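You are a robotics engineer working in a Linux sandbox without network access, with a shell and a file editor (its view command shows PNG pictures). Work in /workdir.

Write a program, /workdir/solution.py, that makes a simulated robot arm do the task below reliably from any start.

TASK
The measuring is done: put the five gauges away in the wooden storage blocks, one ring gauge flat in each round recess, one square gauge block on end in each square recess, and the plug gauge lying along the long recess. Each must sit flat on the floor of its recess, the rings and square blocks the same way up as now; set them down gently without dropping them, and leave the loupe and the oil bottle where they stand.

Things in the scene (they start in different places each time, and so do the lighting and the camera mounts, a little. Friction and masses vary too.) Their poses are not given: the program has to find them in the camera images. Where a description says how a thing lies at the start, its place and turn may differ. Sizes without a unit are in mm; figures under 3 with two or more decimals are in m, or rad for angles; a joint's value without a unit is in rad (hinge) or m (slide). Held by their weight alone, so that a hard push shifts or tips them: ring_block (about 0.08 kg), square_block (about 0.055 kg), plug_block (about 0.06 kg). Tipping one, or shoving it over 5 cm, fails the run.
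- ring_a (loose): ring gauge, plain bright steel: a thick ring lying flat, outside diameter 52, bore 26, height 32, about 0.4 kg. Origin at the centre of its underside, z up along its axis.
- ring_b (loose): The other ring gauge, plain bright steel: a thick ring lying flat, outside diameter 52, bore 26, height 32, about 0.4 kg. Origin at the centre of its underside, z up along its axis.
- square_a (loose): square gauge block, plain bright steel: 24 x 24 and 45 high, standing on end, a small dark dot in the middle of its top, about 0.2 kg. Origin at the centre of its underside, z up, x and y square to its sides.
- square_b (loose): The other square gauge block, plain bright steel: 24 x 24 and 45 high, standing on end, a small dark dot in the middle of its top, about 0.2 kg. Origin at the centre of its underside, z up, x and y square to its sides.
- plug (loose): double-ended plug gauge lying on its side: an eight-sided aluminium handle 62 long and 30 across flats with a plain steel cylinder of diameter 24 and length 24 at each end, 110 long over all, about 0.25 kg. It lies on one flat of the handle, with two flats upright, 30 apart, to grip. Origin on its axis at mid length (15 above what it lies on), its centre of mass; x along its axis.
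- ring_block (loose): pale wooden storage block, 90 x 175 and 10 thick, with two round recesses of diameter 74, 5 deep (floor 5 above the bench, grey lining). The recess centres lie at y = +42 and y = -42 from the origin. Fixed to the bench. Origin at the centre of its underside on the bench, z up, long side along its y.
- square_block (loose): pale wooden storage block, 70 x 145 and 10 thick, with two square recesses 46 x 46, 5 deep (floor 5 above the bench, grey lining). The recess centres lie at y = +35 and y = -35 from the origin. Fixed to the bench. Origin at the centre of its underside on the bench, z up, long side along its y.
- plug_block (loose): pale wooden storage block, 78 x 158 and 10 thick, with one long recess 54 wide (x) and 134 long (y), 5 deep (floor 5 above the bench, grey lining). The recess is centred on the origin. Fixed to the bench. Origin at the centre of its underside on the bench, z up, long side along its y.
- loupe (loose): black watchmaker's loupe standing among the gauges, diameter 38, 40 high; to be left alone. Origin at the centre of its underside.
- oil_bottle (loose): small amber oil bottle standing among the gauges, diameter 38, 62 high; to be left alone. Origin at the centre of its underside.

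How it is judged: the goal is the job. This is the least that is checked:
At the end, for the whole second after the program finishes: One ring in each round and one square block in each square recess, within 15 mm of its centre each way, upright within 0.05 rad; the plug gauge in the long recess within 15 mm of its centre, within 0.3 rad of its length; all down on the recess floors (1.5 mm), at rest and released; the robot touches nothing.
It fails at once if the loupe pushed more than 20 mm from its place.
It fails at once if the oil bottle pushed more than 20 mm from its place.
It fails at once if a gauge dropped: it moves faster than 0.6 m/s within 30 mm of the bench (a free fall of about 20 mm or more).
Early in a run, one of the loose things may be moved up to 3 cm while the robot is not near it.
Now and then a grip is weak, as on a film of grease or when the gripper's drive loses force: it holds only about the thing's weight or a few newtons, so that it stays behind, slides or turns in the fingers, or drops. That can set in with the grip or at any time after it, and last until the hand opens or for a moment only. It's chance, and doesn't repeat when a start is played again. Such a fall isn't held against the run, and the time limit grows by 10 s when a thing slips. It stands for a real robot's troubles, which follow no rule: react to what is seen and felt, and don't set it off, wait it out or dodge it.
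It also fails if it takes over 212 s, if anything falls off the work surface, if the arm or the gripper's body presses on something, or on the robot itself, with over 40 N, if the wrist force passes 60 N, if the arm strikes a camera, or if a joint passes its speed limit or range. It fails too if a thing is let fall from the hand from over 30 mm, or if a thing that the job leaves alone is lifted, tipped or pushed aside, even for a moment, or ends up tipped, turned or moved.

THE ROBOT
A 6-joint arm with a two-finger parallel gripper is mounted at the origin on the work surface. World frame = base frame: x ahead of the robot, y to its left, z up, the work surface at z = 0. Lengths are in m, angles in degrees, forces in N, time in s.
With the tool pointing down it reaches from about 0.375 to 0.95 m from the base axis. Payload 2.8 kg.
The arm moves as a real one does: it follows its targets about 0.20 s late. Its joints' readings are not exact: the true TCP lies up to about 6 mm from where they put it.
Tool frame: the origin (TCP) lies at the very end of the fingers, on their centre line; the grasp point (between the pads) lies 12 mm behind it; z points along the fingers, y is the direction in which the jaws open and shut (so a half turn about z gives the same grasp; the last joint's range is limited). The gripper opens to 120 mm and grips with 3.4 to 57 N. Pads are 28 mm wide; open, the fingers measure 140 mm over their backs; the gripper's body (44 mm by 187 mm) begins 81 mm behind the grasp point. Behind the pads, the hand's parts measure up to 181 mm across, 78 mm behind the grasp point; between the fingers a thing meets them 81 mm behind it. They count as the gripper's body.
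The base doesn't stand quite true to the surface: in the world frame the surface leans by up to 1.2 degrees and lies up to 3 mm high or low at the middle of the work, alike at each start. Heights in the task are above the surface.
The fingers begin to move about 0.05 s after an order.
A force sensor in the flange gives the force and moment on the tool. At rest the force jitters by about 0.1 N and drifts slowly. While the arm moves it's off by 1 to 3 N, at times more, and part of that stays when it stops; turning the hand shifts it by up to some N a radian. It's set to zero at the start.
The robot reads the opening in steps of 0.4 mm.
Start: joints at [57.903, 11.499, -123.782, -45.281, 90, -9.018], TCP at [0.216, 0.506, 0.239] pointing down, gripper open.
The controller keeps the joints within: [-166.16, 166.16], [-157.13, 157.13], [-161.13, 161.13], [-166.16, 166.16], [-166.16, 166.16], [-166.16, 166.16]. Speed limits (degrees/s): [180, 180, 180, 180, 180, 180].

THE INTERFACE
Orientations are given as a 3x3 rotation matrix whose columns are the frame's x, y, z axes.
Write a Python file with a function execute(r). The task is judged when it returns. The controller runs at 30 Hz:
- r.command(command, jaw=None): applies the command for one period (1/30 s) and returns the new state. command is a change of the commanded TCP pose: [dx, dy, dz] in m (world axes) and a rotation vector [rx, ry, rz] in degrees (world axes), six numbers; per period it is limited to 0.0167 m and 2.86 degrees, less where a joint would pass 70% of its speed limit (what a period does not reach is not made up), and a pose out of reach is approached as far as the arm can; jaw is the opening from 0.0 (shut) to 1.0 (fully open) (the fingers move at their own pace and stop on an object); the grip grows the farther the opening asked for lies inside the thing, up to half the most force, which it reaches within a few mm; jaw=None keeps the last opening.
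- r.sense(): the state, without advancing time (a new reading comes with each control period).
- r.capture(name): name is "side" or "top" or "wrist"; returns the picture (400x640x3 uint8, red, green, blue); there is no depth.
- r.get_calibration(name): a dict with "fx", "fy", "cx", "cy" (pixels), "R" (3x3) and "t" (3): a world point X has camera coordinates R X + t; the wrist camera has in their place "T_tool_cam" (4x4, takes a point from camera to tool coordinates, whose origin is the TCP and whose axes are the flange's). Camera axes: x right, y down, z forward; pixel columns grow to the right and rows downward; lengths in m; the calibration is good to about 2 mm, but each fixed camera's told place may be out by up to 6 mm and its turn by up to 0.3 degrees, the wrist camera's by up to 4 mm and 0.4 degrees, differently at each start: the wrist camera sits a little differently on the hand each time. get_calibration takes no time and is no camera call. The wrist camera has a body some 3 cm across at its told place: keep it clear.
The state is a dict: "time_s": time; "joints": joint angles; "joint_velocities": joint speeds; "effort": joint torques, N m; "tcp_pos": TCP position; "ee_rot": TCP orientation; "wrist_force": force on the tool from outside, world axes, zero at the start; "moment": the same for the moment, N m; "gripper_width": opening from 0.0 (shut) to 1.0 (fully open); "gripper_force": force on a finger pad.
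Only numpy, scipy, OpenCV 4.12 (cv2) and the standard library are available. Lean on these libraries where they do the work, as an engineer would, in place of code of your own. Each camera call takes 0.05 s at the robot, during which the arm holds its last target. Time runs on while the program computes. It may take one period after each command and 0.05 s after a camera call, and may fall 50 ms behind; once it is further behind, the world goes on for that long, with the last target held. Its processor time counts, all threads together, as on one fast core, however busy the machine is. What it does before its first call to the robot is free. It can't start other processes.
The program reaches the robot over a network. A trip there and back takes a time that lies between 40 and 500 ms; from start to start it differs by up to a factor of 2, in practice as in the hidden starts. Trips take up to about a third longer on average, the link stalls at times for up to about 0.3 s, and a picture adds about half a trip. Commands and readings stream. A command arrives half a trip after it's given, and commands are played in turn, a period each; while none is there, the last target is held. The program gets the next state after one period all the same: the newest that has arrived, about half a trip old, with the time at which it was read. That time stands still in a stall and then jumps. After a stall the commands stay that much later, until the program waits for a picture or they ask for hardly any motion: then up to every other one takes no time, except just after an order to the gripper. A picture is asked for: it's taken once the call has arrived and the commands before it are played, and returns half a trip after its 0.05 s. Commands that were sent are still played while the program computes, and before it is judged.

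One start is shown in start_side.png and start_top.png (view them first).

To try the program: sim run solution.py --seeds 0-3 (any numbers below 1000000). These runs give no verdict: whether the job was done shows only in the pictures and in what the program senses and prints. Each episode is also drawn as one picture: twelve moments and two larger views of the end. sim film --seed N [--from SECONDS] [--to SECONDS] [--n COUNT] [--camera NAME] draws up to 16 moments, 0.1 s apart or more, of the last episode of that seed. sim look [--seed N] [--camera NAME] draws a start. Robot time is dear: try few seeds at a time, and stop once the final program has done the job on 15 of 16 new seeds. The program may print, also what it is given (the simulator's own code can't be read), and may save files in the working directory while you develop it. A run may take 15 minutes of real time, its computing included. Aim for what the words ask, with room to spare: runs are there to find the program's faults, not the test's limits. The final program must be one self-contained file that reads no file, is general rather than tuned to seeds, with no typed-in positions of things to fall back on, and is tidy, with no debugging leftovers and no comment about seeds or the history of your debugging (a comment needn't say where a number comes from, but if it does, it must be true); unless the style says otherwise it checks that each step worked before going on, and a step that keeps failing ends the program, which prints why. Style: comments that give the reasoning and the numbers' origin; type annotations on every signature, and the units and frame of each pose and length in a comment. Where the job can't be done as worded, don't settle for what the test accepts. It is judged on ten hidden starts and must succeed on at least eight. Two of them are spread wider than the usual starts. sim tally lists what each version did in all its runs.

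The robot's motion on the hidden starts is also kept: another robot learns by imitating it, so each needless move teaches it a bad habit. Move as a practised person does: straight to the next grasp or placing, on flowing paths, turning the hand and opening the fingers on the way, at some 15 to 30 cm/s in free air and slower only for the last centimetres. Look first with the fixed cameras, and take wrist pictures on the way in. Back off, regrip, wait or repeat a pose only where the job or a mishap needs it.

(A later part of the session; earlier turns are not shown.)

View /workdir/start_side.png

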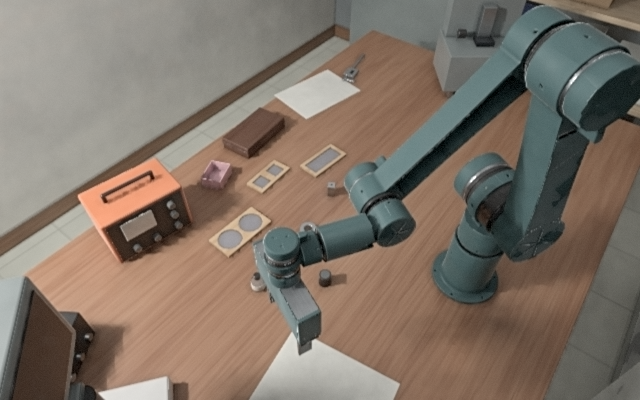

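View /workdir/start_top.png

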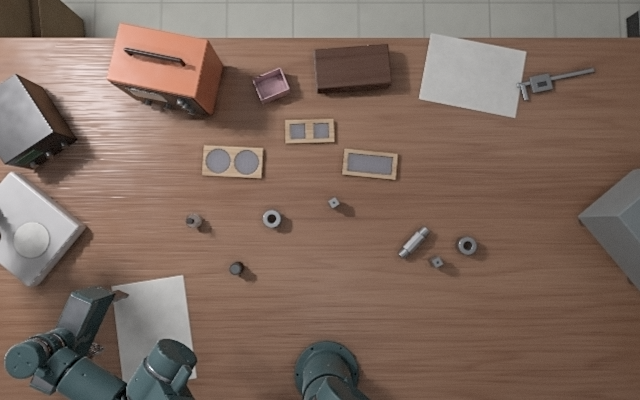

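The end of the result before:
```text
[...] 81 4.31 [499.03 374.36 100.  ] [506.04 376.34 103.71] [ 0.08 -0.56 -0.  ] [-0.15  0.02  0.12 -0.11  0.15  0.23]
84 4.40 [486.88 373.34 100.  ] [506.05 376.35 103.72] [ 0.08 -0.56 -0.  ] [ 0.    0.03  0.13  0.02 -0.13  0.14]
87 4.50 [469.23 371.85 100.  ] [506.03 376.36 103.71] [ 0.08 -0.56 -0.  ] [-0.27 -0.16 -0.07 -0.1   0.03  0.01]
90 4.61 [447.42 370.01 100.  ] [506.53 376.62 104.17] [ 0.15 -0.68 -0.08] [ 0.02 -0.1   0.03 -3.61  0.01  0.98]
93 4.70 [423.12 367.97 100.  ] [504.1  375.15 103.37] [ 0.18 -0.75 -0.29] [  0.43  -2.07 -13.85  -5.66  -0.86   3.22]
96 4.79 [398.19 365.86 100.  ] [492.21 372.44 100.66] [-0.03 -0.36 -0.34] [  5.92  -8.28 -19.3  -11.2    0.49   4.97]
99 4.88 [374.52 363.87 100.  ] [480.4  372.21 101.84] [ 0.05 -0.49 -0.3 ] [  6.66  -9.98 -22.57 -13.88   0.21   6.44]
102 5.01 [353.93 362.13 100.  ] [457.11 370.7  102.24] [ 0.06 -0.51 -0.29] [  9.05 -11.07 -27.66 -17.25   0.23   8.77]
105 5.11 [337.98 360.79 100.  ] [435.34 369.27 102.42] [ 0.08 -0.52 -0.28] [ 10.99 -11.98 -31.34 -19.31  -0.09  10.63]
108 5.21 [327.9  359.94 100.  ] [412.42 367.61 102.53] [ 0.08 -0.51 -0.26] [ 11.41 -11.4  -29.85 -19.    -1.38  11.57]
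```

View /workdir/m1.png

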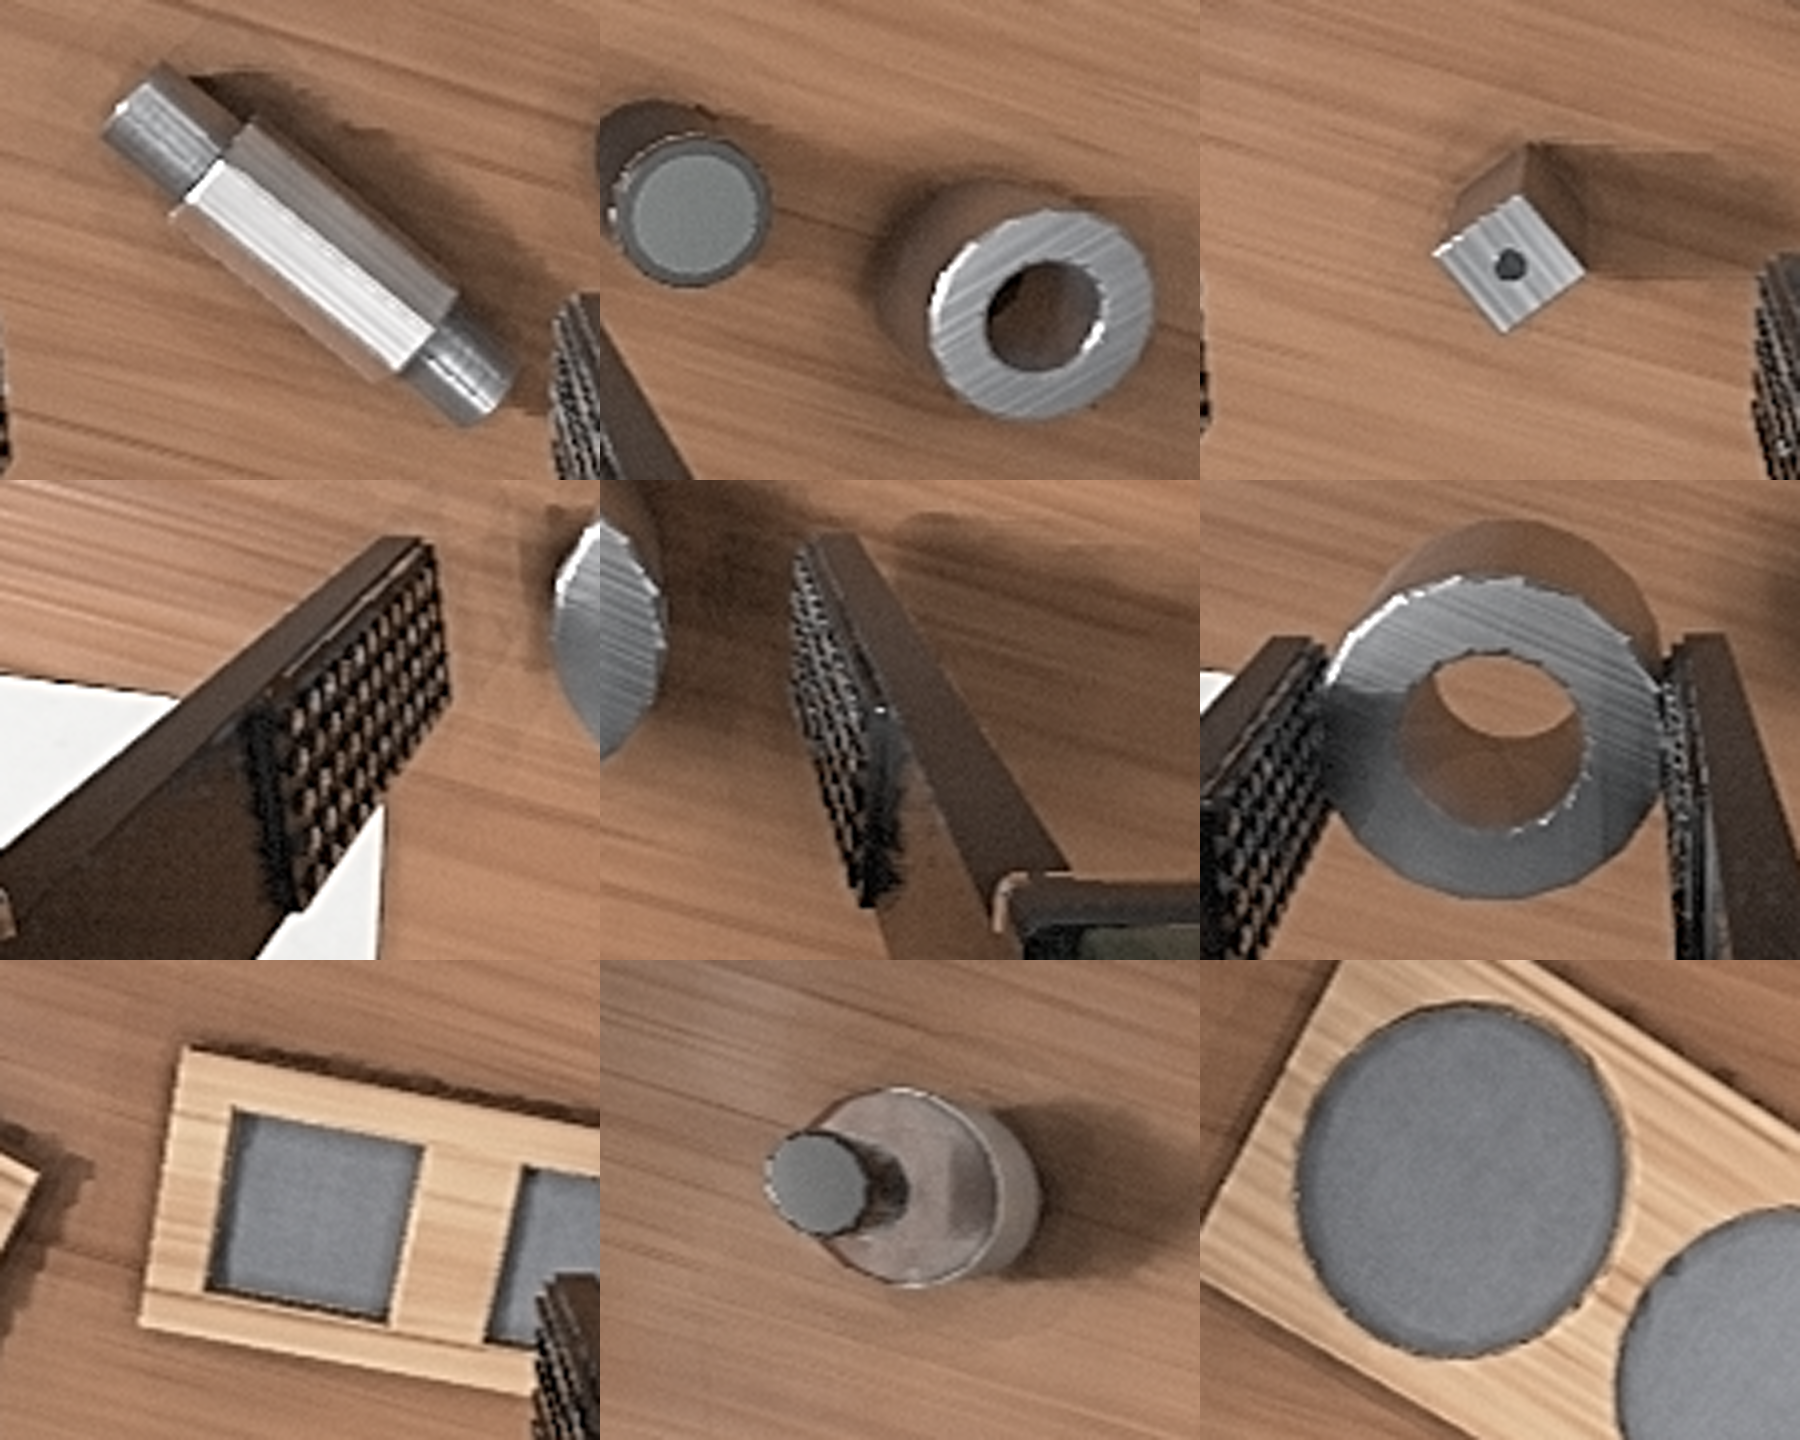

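```bash
cd /workdir; cat > probe.py <<'E'
import numpy as np, cv2, pickle, time
def execute(r):
    d={'s':r.sense()}
    for n in ('wrist',):
        d[n]=r.capture(n); d[n+'_c']=r.get_calibration(n)
    print(d['s']['joints'],r.sense()['time_s'],d['wrist_c']['T_tool_cam'][:3,3],d['wrist_c']['fx'],d['wrist_c']['cx'],d['wrist_c']['cy'])
    pickle.dump(d,open('data/w_%d.pkl'%(time.time()*1000),'wb'))
E
sim run probe.py --seeds 0-7 | grep '\['; python3 - <<'E'
import pickle,glob,cv2,numpy as np
T=[]
for f in sorted(glob.glob('/workdir/data/w_*')):
    d=pickle.load(open(f,'rb'));c=d['wrist_c'];Ti=np.linalg.inv(c['T_tool_cam']);K=5
    im=cv2.resize(d['wrist'][...,::-1],None,fx=K,fy=K,interpolation=cv2.INTER_CUBIC)
    def pr(P):
        X=np.array(P)/1000@Ti[:3,:3].T+Ti[:3,3]; return ((np.c_[X[:,0]/X[:,2]*c['fx']+c['cx'],X[:,1]/X[:,2]*c['fy']+c['cy']]+.5)*K-.5).round().astype(np.int32)
    for s in(-1,1): cv2.polylines(im,[pr([[-14,s*60,-40],[-14,s*60,0],[14,s*60,0],[14,s*70,0],[14,s*70,-60]])],False,(0,255,0),1)
    T.append(np.hstack([im[210*K:300*K,130*K:220*K],im[210*K:300*K,370*K:460*K]]))
cv2.imwrite('/workdir/m1.png',np.vstack([np.hstack(T[i:i+2]) for i in range(0,8,2)]))
E
```

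View /workdir/m1.png

```text
    [  57.9031648    11.77864654 -123.79781191  -45.01244031   89.99961149
       -9.02079835] 0.2667 [ 0.0742358   0.02046012 -0.16358275] 282.7723793860197 321.08624821999166 194.63098100411645
    [  57.90432896   11.77971345 -123.79943544  -45.01359911   89.99994036
       -9.01771906] 0.225 [ 0.07423543  0.02046383 -0.16358363] 282.7723793860197 321.08624821999166 194.63098100411645
    [  57.90589593   11.77975329 -123.7986867   -45.01254887   89.99867377
       -9.01678509] 0.275 [ 0.07423646  0.02046445 -0.16358287] 282.7723793860197 321.08624821999166 194.63098100411645
    [  57.90476683   11.77954382 -123.79984946  -45.01268117   90.0015072
       -9.01833247] 0.2583 [ 0.07423505  0.02046111 -0.16358353] 282.7723793860197 321.08624821999166 194.63098100411645
    [  57.90460332   11.77976246 -123.79901544  -45.0117477    90.0001832
       -9.01841183] 0.3333 [ 0.07423542  0.02046535 -0.16358387] 282.7723793860197 321.08624821999166 194.63098100411645
    [  57.90485453   11.77852804 -123.79931815  -45.0144565    90.00040435
       -9.01987463] 0.4417 [ 0.0742365   0.02046189 -0.16358245] 282.7723793860197 321.08624821999166 194.63098100411645
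    [  57.90306022   11.77833683 -123.7993602   -45.01318061   89.99828688
       -9.01698603] 0.275 [ 0.07423503  0.02046308 -0.16358385] 282.7723793860197 321.08624821999166 194.63098100411645
    [  57.90348681   11.77980216 -123.79960825  -45.01490357   90.00019259
       -9.01949763] 0.2083 [ 0.07423358  0.02046807 -0.1635858 ] 282.7723793860197 321.08624821999166 194.63098100411645
```

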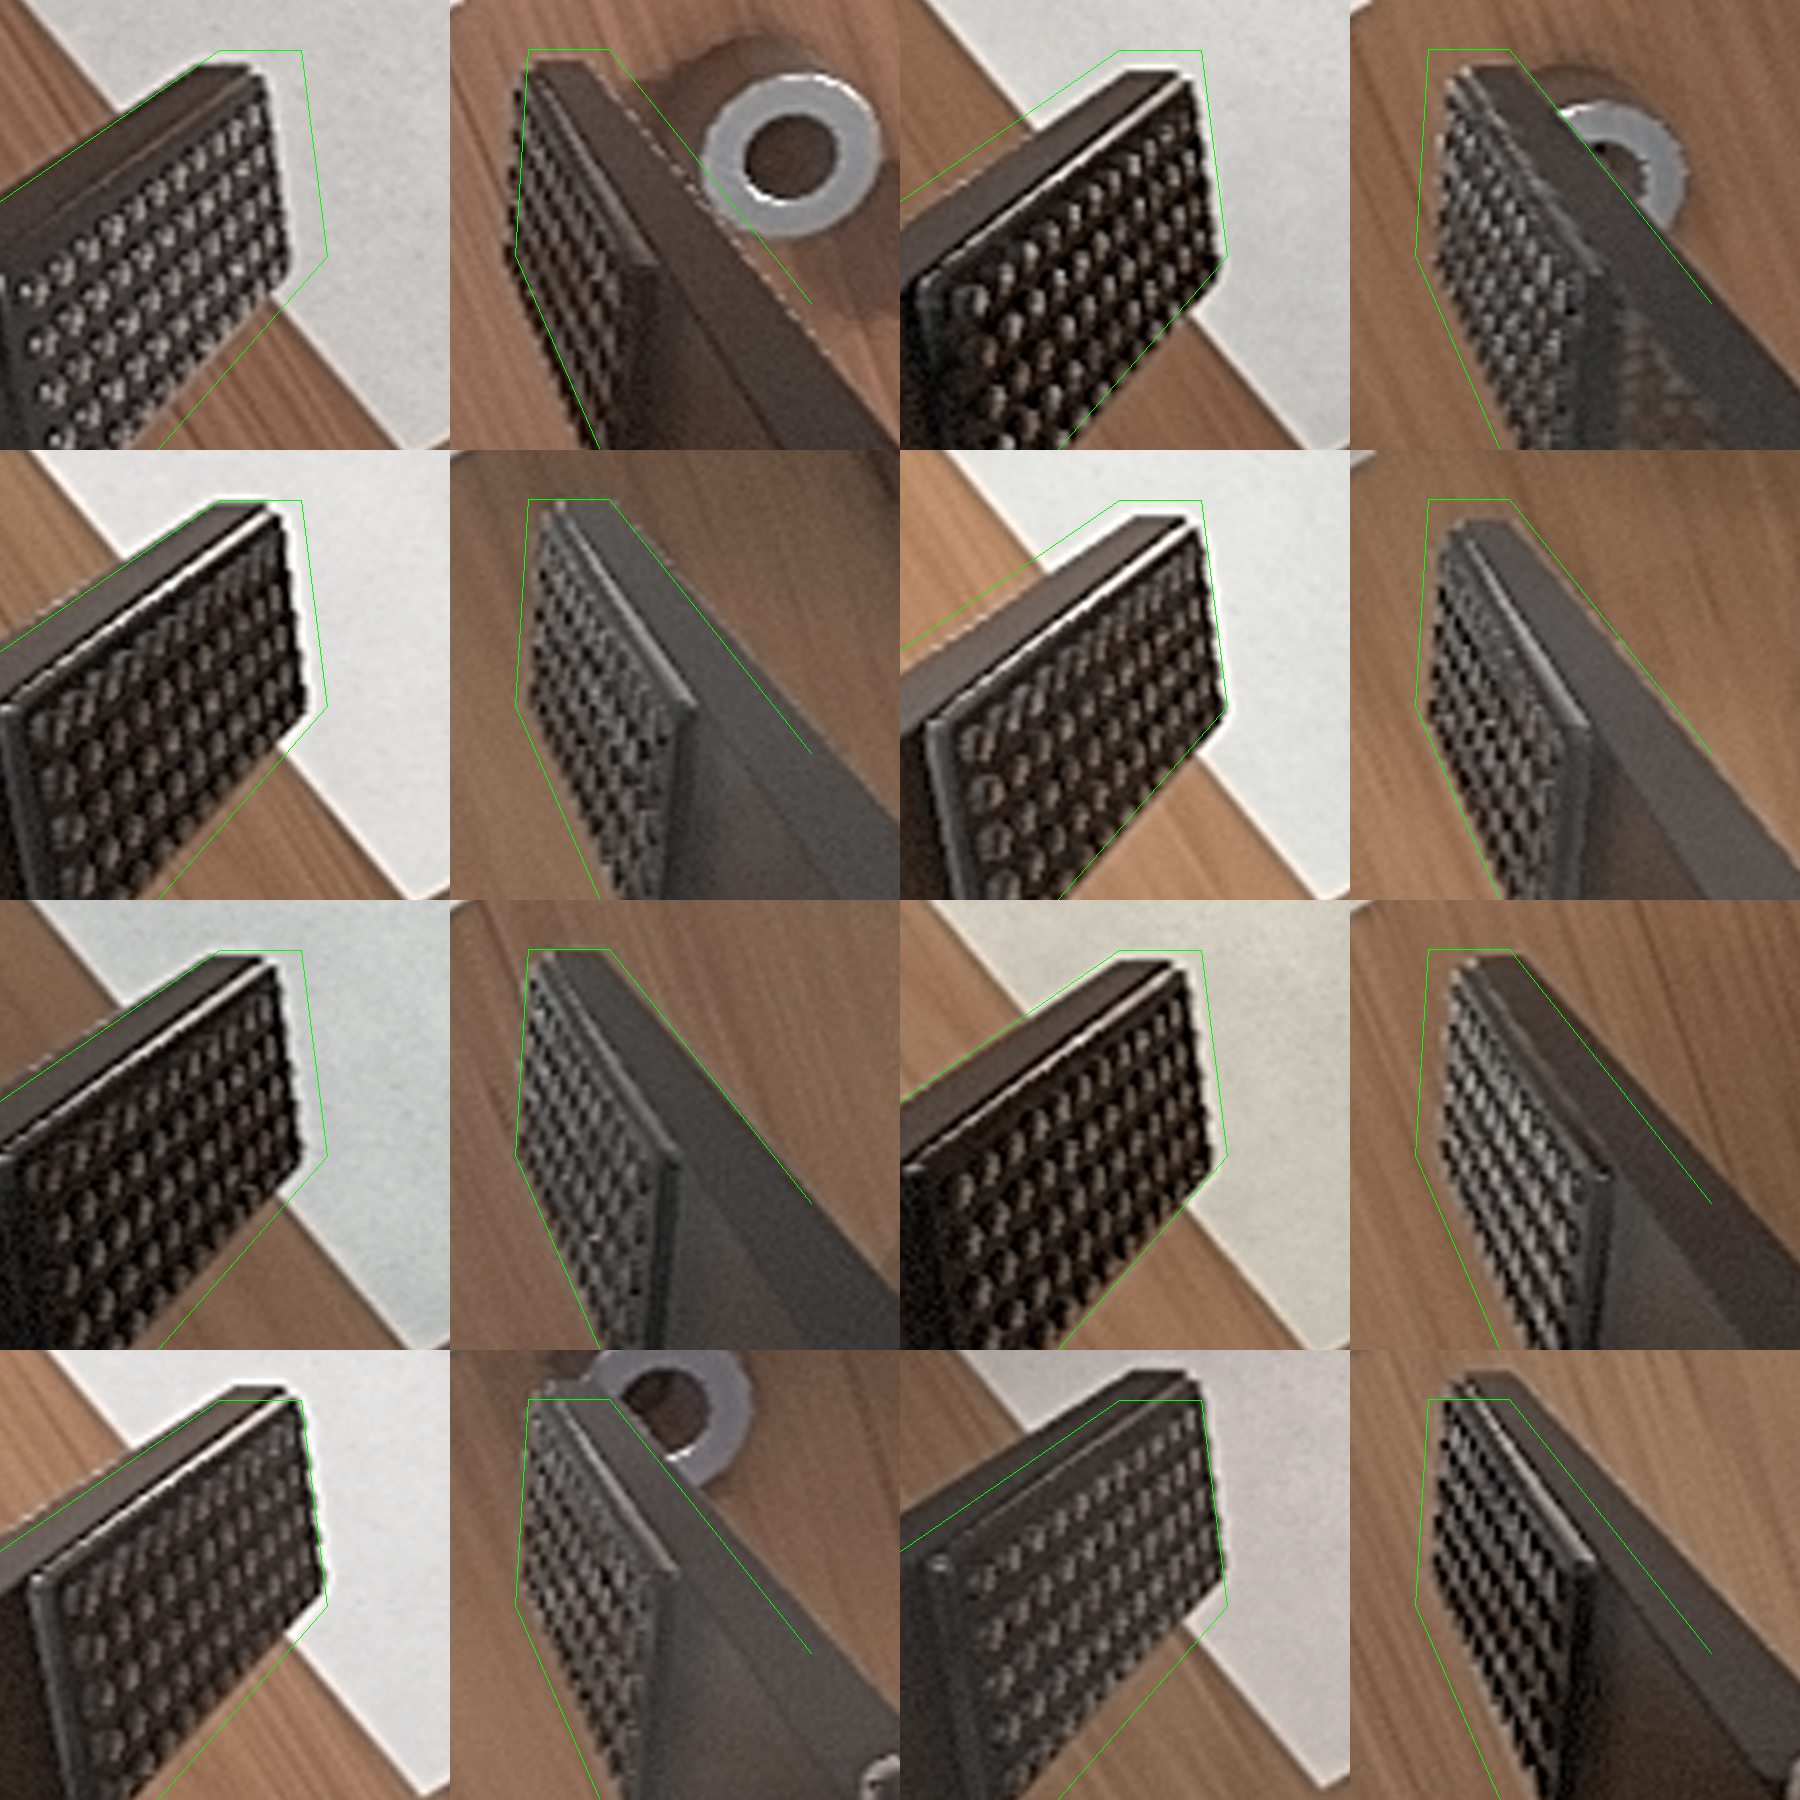

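```bash
cd /workdir; (for s in $(seq 40 99); do f=$(sim look --seed $s --camera top | awk '{print $2}'); mv $f looks/top_$s.png; done)
cat > part1.py <<'E'
"""Put five steel gauges away in their storage blocks.

The top camera finds everything once. On the way in to each grasp and each recess the wrist camera
fits the known outlines, which also gives the height of the bench there; over a recess it sees the
held gauge and the block in the same picture, so the errors of arm and camera cancel. Gauges are set
down by feel.

Units are m, rad, N and s unless stated. "World" is the base frame as the joint readings give it.
A "pose" is (x, y, z, yaw) of a thing's own frame in the world; that frame has its origin in the
middle of the thing's underside, z up. The hand's yaw is the heading of the tool x axis.
"""
from __future__ import annotations

import itertools
from dataclasses import dataclass, field
from typing import Any, Callable

import cv2
import numpy as np
from scipy.optimize import least_squares
from scipy.spatial.transform import Rotation

cv2.setNumThreads(1)  # all threads' time is charged, so more of them gain nothing

Array = np.ndarray
MM = 1e-3
UP = np.array([0.0, 0.0, 1.0])


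class GiveUp(Exception):
    """The job cannot go on; the message says why."""


class Mishap(Exception):
    """A step did not work and may be tried again."""


def turn(yaw: float) -> Array:
    """Rotation matrix of `yaw` (rad) about z."""
    c, s = np.cos(yaw), np.sin(yaw)
    return np.array([[c, -s, 0.0], [s, c, 0.0], [0.0, 0.0, 1.0]])


def to_world(pose: Array, points: Array) -> Array:
    """Points (N x 3, m) from a thing's frame to the world."""
    return points @ turn(pose[3]).T + pose[:3]


def wrap(angle: Any, period: float = 2 * np.pi) -> Any:
    """The equivalent of `angle` (rad) that lies nearest to zero."""
    return (angle + period / 2) % period - period / 2


# ---------------------------------------------------------------------------------------------
# Shapes. Arguments are in mm in the thing's own frame; what comes back is in m.
# An edge row is (point, unit tangent, depth of the wall below it); a probe row is (point, weight).
# ---------------------------------------------------------------------------------------------

def line(*corners: tuple[float, float, float], wall: float = 0.0) -> Array:
    """Edge rows every 3 mm along a polyline."""
    rows = []
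    for a, b in itertools.pairwise(np.array(corners, float)):
        length = np.linalg.norm(b - a)
        count = max(2, round(length / 3))
        rows += [[*(a + (b - a) * (i + 0.5) / count) * MM, *(b - a) / length, wall * MM]
                 for i in range(count)]
    return np.array(rows)


def box(size_x: float, size_y: float, z: float, y: float = 0.0, wall: float = 0.0) -> Array:
    """Edge rows of a level rectangle centred on (0, y), anticlockwise."""
    signs = [(1, 1), (-1, 1), (-1, -1), (1, -1), (1, 1)]
    return line(*[(i * size_x / 2, y + j * size_y / 2, z) for i, j in signs], wall=wall)


def circle(diameter: float, z: float, y: float = 0.0, wall: float = 0.0) -> Array:
    """Edge rows of a level circle centred on (0, y), anticlockwise."""
    a = np.linspace(0, 2 * np.pi, max(8, round(diameter)), endpoint=False)
    c, s, one = np.cos(a), np.sin(a), np.ones_like(a)
    return np.c_[np.c_[diameter / 2 * c, y + diameter / 2 * s, z * one] * MM, -s, c, 0 * a, wall * MM * one]


def probes(weight: float, *paths: Array) -> Array:
    """Probe rows along `paths` (edge rows) that share `weight` between them."""
    points = np.vstack(paths)[:, :3]
    return np.c_[points, np.full(len(points), weight / len(points))]


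@dataclass(frozen=True, eq=False)
class Kind:
    """What one sort of thing looks like and the room it takes; m, in its own frame."""
    name: str
    height: float
    period: float                # rad after which it looks the same; 0 if round
    edges: Array                 # edge rows
    grey: Array                  # probes: positive where it is grey, negative where wood shows
    light: Array                 # probes: positive where it is brighter, negative where darker
    discs: Array                 # rows (x, y, radius) that cover its footprint
    width: float = 0.0           # between the pads, when gripped across its y axis
    grip_z: float = 0.0          # height of the fingertips above its underside, when gripped
    seats: tuple[float, ...] = ()  # y of a block's recess centres


NO_PROBES = np.zeros((0, 4))
FLOOR = 5 * MM  # recess floors above the bench


def block_kind(name: str, size_x: float, size_y: float, seats: tuple[float, ...],
               recess: Callable[[float, float, float], Array]) -> Kind:
    """A storage block (mm); `recess(grow, y, wall)` outlines a recess, `grow` mm oversize."""
    grid = itertools.product(np.linspace(10 - size_x / 2, size_x / 2 - 10, 5),
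                             np.linspace(10 - size_y / 2, size_y / 2 - 10, 9))
    rim = box(size_x - 8, size_y - 8, 10)
    return Kind(name, 10 * MM, np.pi,
                np.vstack([box(size_x, size_y, 10)] + [recess(0, y, 5) for y in seats]),
                np.vstack([probes(1, *[recess(-10, y, 0) for y in seats]),
                           probes(-1, *[recess(12, y, 0) for y in seats])]),
                np.vstack([probes(1, rim), probes(-1, box(size_x + 10, size_y + 10, 10))]),
                np.array([(x, y, 12) for x, y in grid]) * MM, seats=tuple(y * MM for y in seats))


def plug_edges() -> Array:
    """The plug's edges that show from above. 6.2 mm is half a flat of a 30 mm octagon."""
    arc = np.linspace(0.35, np.pi - 0.35, 5)
    rows = []
    for s in (-1, 1):
        rows += [line((-31, s * 6.2, 30), (31, s * 6.2, 30)),
                 line((-31, s * 15, 21.2), (31, s * 15, 21.2)),
                 line((s * 31, -15, 21.2), (s * 31, -6.2, 30), (s * 31, 6.2, 30), (s * 31, 15, 21.2)),
                 line(*[(s * 55, 12 * np.cos(a), 15 + 12 * np.sin(a)) for a in arc]),
                 line((s * 34, -12, 15), (s * 54, -12, 15)), line((s * 34, 12, 15), (s * 54, 12, 15))]
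    return np.vstack(rows)


# Sizes are the task's, except the square's dot (8 mm), the loupe's eyepiece (32 mm) and the bottle's
# cap (17 mm) and shoulder (42 mm up), which were read from wrist pictures. Fingertip heights put the
# centre of mass between the pads and keep the tips above the 5 mm rim of a recess.
RING = Kind("ring", 32 * MM, 0.0, np.vstack([circle(52, 32), circle(26, 32)]),
            np.vstack([probes(1, circle(39, 32)), probes(-0.7, circle(66, 32)), probes(-0.3, circle(12, 32))]),
            np.vstack([probes(0.5, circle(39, 32)), probes(-0.5, circle(14, 32))]),
            np.array([[0, 0, 26]]) * MM, width=52 * MM, grip_z=12 * MM)
SQUARE = Kind("square", 45 * MM, np.pi / 2, np.vstack([box(24, 24, 45), circle(8, 45)]),
              np.vstack([probes(1, box(14, 14, 45)), probes(-1, box(36, 36, 45))]),
              np.vstack([probes(1, box(16, 16, 45)), probes(-1, circle(2, 45))]),
              np.array([[0, 0, 17]]) * MM, width=24 * MM, grip_z=16 * MM)
PLUG = Kind("plug", 30 * MM, np.pi, plug_edges(),
            np.vstack([probes(1, box(98, 8, 27)), probes(-0.7, box(100, 44, 20)),
                       probes(-0.3, line((-63, -8, 20), (-63, 8, 20)), line((63, -8, 20), (63, 8, 20)))]),
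            NO_PROBES, np.array([[x, 0, 16] for x in np.linspace(-42, 42, 7)]) * MM,
            width=30 * MM, grip_z=10 * MM)
LOUPE = Kind("loupe", 40 * MM, 0.0, circle(32, 40),
             np.vstack([probes(1, circle(14, 40)), probes(-1, circle(52, 40))]),
             np.vstack([probes(0.5, circle(12, 40)), probes(-0.5, circle(33, 40))]),
             np.array([[0, 0, 19]]) * MM)
BOTTLE = Kind("oil bottle", 62 * MM, 0.0, np.vstack([circle(17, 62), circle(38, 42)]),
              np.vstack([probes(1, circle(8, 62), circle(26, 42)), probes(-1, circle(58, 35))]),
              NO_PROBES, np.array([[0, 0, 19]]) * MM)
HOME = {
    RING: block_kind("ring block", 90, 175, (-42, 42), lambda g, y, w: circle(74 + g, 10, y, w)),
    SQUARE: block_kind("square block", 70, 145, (-35, 35), lambda g, y, w: box(46 + g, 46 + g, 10, y, w)),
    PLUG: block_kind("plug block", 78, 158, (0,), lambda g, y, w: box(54 + g, 134 + g, 10, y, w)),
}


# ---------------------------------------------------------------------------------------------
# Vision
# ---------------------------------------------------------------------------------------------

@dataclass
class Fit:
    """An outline fitted to a picture."""
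    pose: Array      # world
    z_sigma: float   # m, how well the picture alone gives the height
    support: float   # share of the visible outline that lies on an edge in the picture
    seen: float      # share of the outline that is not hidden


class View:
    """One picture, with the camera (x_camera = rot @ x_world + shift, m) that took it."""

    def __init__(self, image: Array, lens: dict[str, Any], rot: Array, shift: Array) -> None:
        self.matrix = np.array([[lens["fx"], 0, lens["cx"]], [0, lens["fy"], lens["cy"]], [0, 0, 1]]) \
            @ np.c_[rot, shift]
        self.eye = -rot.T @ shift
        self.focal = lens["fx"]
        rgb = cv2.GaussianBlur(image.astype(np.float32), (0, 0), 0.6) + 4
        self.light = cv2.cvtColor(rgb, cv2.COLOR_RGB2GRAY)
        self.warmth = rgb[..., 0] - rgb[..., 2]
        # Greyness is 0 on the wood, in light or shadow, and 1 on anything colourless. The wood's own
        # tint is taken locally, because glare washes it out.
        tint = self.warmth / (rgb[..., 0] + rgb[..., 2])
        small = cv2.resize(np.clip(tint * 600, 0, 255).astype(np.uint8), None, fx=0.125, fy=0.125,
                           interpolation=cv2.INTER_AREA)
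        wood = np.maximum(cv2.medianBlur(small, 15), 0.7 * np.percentile(small, 75)).astype(np.float32)
        self.grey = np.minimum(np.abs(1 - tint * 600 / cv2.resize(wood, tint.shape[::-1])), 1.1)
        self.clear = np.zeros(tint.shape, np.float32)  # 1 where nothing known blocks the view
        self.clear[3:-3, 3:-3] = 1

    def project(self, points: Array) -> Array:
        """Pixels (N x 2) of world points (N x 3, m)."""
        h = points @ self.matrix[:, :3].T + self.matrix[:, 3]
        return h[:, :2] / h[:, 2:]

    def pixel_size(self, z: float) -> float:
        """Roughly what one pixel covers (m) at world height `z`."""
        return float(self.eye[2] - z) / self.focal

    def hide(self, points: Array) -> None:
        """Ignore what lies behind the convex body with these world corners (N x 3, m)."""
        cv2.fillConvexPoly(self.clear, cv2.convexHull(self.project(points).round().astype(np.int32)), 0)

    @staticmethod
    def sample(layer: Array, pixels: Array) -> Array:
        """Values of an image layer at `pixels` (A x B x 2); 0 outside the picture."""
        return cv2.remap(layer, pixels.astype(np.float32), None, cv2.INTER_LINEAR)

    def search(self, kind: Kind, guess: Array, reach: Any, yaws: Array,
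               allowed: Callable[[Array], Array] | None = None) -> tuple[Array, float]:
        """Best pose of `kind` and its score, within `reach` (m, in x and y) of the pose `guess`.

        The picture is warped onto the level of the thing's top, where a shift of the thing is a
        shift of its template. `allowed` may rule out world positions (N x 2, m).
        """
        z = guess[2] + kind.height
        cell = max(self.pixel_size(z) * (1.2 if kind.seats else 0.75), (2.5 if kind.seats else 1.4) * MM)
        pad = int(np.abs(np.hypot(*kind.grey[:, :2].T)).max() / cell + 25 * MM / cell)
        half = np.ceil(np.broadcast_to(reach, 2) / cell).astype(int)
        corner = guess[:2] - (half + pad) * cell
        warp = self.matrix @ np.array([[cell, 0, corner[0]], [0, cell, corner[1]], [0, 0, z], [0, 0, 1]])
        light, grey, clear = (
            cv2.warpPerspective(layer, warp, tuple(2 * (half + pad) + 1), borderMode=border,
                                flags=cv2.INTER_LINEAR | cv2.WARP_INVERSE_MAP)
            for layer, border in ((self.light, cv2.BORDER_REPLICATE), (self.grey, cv2.BORDER_REPLICATE),
                                  (self.clear, cv2.BORDER_CONSTANT)))
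        light = np.log(light)
        # Squaring the complex gradient keeps an edge's direction but not which side is brighter, and
        # makes straight wood grain cancel round a closed outline. Contrast saturates above 0.07 a cell.
        slopes = [cv2.Sobel(a, -1, 1, 0, scale=1 / 8) + 1j * cv2.Sobel(a, -1, 0, 1, scale=1 / 8)
                  for a in (light, grey * 0.7)]
        edge = sum(g * g for g in slopes) / (sum(np.abs(g) ** 2 for g in slopes) + 0.07 ** 2)
        contrast = np.clip(light - cv2.blur(light, (2 * pad + 1,) * 2), -0.7, 0.7)
        layers = (np.dstack([edge.real, edge.imag, grey - 0.3, contrast]) * clear[..., None]).astype(np.float32)

        xs, ys = (guess[i] + cell * np.arange(-half[i], half[i] + 1) for i in (0, 1))
        spots = np.dstack(np.meshgrid(xs, ys))
        barred = ~allowed(spots.reshape(-1, 2)).reshape(spots.shape[:2]) if allowed else False
        best, best_score = guess, -np.inf
        for yaw in yaws:
            rot = turn(yaw)
            normal = np.exp(2j * np.arctan2(*(kind.edges[:, 3:6] @ rot.T)[:, 1::-1].T)) / -len(kind.edges)
            template = np.zeros((2 * pad + 1, 2 * pad + 1, 4), np.float32)
            for channel, (rows, weights) in enumerate([(kind.edges, normal.real), (kind.edges, normal.imag),
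                                                       (kind.grey, kind.grey[:, 3]), (kind.light, kind.light[:, 3])]):
                points = rows[:, :3] @ rot.T
                if np.max(reach) < 0.2:  # parallax of the lower parts is known only in a local search
                    ray = points + guess[:3] - self.eye
                    points = self.eye + ray * (z - self.eye[2]) / ray[:, 2:] - guess[:3]
                i, j = np.clip(np.round(points[:, :2] / cell).astype(int) + pad, 0, 2 * pad).T
                np.add.at(template, (j, i, channel), weights)
            score = np.where(barred, -np.inf, cv2.matchTemplate(layers, template, cv2.TM_CCORR))
            at = np.unravel_index(np.argmax(score), score.shape)
            if score[at] > best_score:
                best, best_score = np.array([*spots[at], guess[2], yaw]), float(score[at])
        return best, best_score

    def fit(self, kind: Kind, start: Array, z_sigma: float) -> Fit:
        """Pull the outline onto the picture's edges; start[2] is trusted to `z_sigma` (m)."""
        points, tangents = kind.edges[:, :3].copy(), kind.edges[:, 3:6]
        # Where a recess wall faces the camera, the colour changes at its foot and not at the rim.
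        facing = np.sum(np.cross(UP, tangents) @ turn(start[3]).T * (self.eye - to_world(start, points)), 1) > 0
        points[facing, 2] -= kind.edges[facing, 6]
        pose = start.copy()
        for span in (4.0, 2.5, 1.5):  # pixels searched on either side of the outline
            pixels = self.project(to_world(pose, points))
            along = self.project(to_world(pose, points + tangents * MM)) - pixels
            along /= np.linalg.norm(along, axis=1, keepdims=True)
            across = along[:, ::-1] * [1, -1]
            steps = np.arange(-span - 0.5, span + 0.6, 0.25)
            scan = pixels[:, None] + steps[:, None] * across[:, None]
            light, warmth = (sum(self.sample(layer, scan + k * along[:, None]) for k in (-1, 0, 1))
                             for layer in (self.light, self.warmth))
            strength = np.hypot(light[:, 4:] - light[:, :-4], 2 * (warmth[:, 4:] - warmth[:, :-4])) \
                / (light.mean(1, keepdims=True) + 1)
            steps = steps[2:-2]
            peak = np.argmax(strength * np.exp(-0.25 * (steps / span) ** 2), axis=1)
            visible = self.sample(self.clear, scan).min(1) > 0.9
            # An edge is a step of 5% a pixel or more (the grain stays below that) inside the scan.
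            found = visible & (strength.max(1) > 0.05) & (peak > 0) & (peak < len(steps) - 1)
            if found.sum() < 10:
                return Fit(start, np.inf, 0.0, float(visible.mean()))
            targets = (pixels + steps[peak, None] * across)[found]

            def misses(p: Array) -> Array:
                """Distances to the edges in pixels, then weak pulls towards the start."""
                miss = np.sum((self.project(to_world(p, points[found])) - targets) * across[found], 1)
                return np.r_[miss, 0.1 * (p - start) / [0.02, 0.02, np.inf, 0.2], 0.5 * (p[2] - start[2]) / z_sigma]

            result = least_squares(misses, pose, loss="soft_l1", f_scale=0.5, x_scale=[MM, MM, MM, 0.02],
                                   max_nfev=8, xtol=1e-4, ftol=1e-3)
            pose = result.x
        jac = result.jac[:-1]
        spread = np.sqrt(np.linalg.inv(jac.T @ jac + np.eye(4))[2, 2])
        on_edge = np.abs(result.fun[:found.sum()]) < 1.0
        return Fit(pose, float(spread), float(on_edge.sum() / visible.sum()), float(visible.mean()))


def all_yaws(kind: Kind) -> Array:
    """Yaws (rad) that cover every way `kind` can lie, finely enough for its length."""
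    return np.arange(0, kind.period, np.radians(15 if kind is SQUARE else 7.5)) if kind.period else np.zeros(1)
E
cat > t_top.py <<'E'
from part1 import *
import pickle,glob,time,sys
np.set_printoptions(precision=2,suppress=True,linewidth=170)
cal=pickle.load(open(sorted(glob.glob('data/p_*'))[0],'rb'))['top_c']
order=[*HOME.values(),PLUG,RING,RING,SQUARE,SQUARE,LOUPE,BOTTLE]
S=[];ims=[]
for s in range(int(sys.argv[1]),int(sys.argv[2])):
    im=cv2.imread(f'looks/top_{s}.png');t=time.time()
    v=View(im[...,::-1].copy(),cal,cal['R'],cal['t']);T=[];row=[]
    def allowed(p):
        r=np.hypot(*p.T);ok=(r>.33)&(r<.9)
        for k,q in T:
            for d,c in zip(k.discs,to_world(q,k.discs*[1,1,0])): 
                near=np.abs(p-c[:2]).max(1)<.04; ok[near]&=np.hypot(*(p[near]-c[:2]).T)>d[2]+.012
        return ok
    for k in order:
        p,sc=v.search(k,np.array([.52,0,0,0]),(.3,.62),all_yaws(k),allowed)
        f=v.fit(k,p,.001);T.append((k,f.pose));row+=[sc,f.support]
    row2=[v.search(k,np.array([.52,0,0,0]),(.3,.62),all_yaws(k),allowed)[1] for k in (RING,SQUARE,LOUPE,BOTTLE)]
    S.append(row+row2); print(s,np.array(row),np.array(row2),'%.2f'%(time.time()-t))
    im=cv2.resize(im,None,fx=2,fy=2)
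    for k,q in T:
        for u in v.project(to_world(q,k.edges[:,:3])): cv2.circle(im,tuple((u*2+.5).round().astype(int)),0,{'ring':(0,255,0),'square':(255,0,0),'loupe':(0,0,255),'oil bottle':(0,255,255)}.get(k.name,(255,255,0)),-1)
    ims.append(im[200:600,260:1060])
print(np.min(S,0),np.max(S,0))
cv2.imwrite('m1.png',np.vstack([np.hstack(ims[i:i+2]) for i in range(0,8,2)]))
E
python3 t_top.py 0 10
```

View /workdir/m1.png

```text
0 [1.63 1.   1.63 1.   1.64 1.   1.37 0.86 2.38 1.   2.36 1.   1.85 1.   1.79 1.   1.98 1.   1.03 0.89] [0.69 1.12 0.96 0.88] 12.30
1 [1.5  1.   1.65 1.   1.67 1.   1.28 0.89 2.29 1.   2.25 1.   1.79 1.   1.75 1.   1.92 0.75 1.09 0.8 ] [0.53 1.19 0.95 0.73] 12.75
2 [1.45 1.   1.46 1.   1.57 1.   1.37 0.93 2.27 1.   2.15 1.   1.75 1.   1.69 1.   1.86 0.66 1.   0.73] [0.74 1.19 0.99 0.85] 13.01
3 [1.7  1.   1.61 1.   1.68 1.   1.33 0.83 2.32 1.   2.2  1.   1.99 1.   1.97 1.   2.   0.97 1.11 0.82] [0.96 1.4  0.96 0.78] 12.54
4 [1.41 1.   1.44 1.   1.35 1.   1.28 0.77 2.37 1.   2.34 1.   1.9  1.   1.77 1.   1.92 0.97 1.17 1.  ] [0.64 1.16 0.95 0.76] 12.52
5 [1.83 1.   1.59 1.   1.78 1.   1.35 0.81 2.17 1.   2.15 1.   1.92 1.   1.71 1.   1.87 1.   1.34 0.85] [0.66 0.94 1.12 0.8 ] 12.43
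6 [1.48 1.   1.46 1.   1.59 1.   1.31 0.56 2.13 1.   2.09 1.   1.94 1.   1.73 1.   1.79 0.97 0.74 0.91] [0.69 1.04 0.88 0.74] 11.97
7 [1.81 1.   1.78 1.   1.85 1.   1.29 0.87 2.29 1.   2.2  1.   1.8  1.   1.74 1.   1.97 0.91 1.22 0.93] [0.6 1.1 1.  0.8] 12.45
8 [1.65 1.   1.75 1.   1.79 1.   1.38 0.95 2.35 1.   2.16 1.   1.95 1.   1.85 1.   1.95 1.   0.92 0.82] [0.75 1.01 0.94 0.76] 12.10
9 [1.64 1.   1.42 1.   1.47 1.   1.23 0.84 2.28 1.   2.24 1.   1.91 1.   1.89 1.   1.81 0.97 1.09 0.75] [0.66 1.02 1.09 0.71] 12.20
[1.41 1.   1.42 1.   1.35 1.   1.23 0.56 2.13 1.   2.09 1.   1.75 1.   1.69 1.   1.79 0.66 0.74 0.73 0.53 0.94 0.88 0.71] [1.83 1.   1.78 1.   1.85 1.   1.38 0.95 2.38 1.   2.36 1.   1.99 1.   1.97 1.   2.   1.   1.34 1.   0.96 1.4  1.12 0.88]
```

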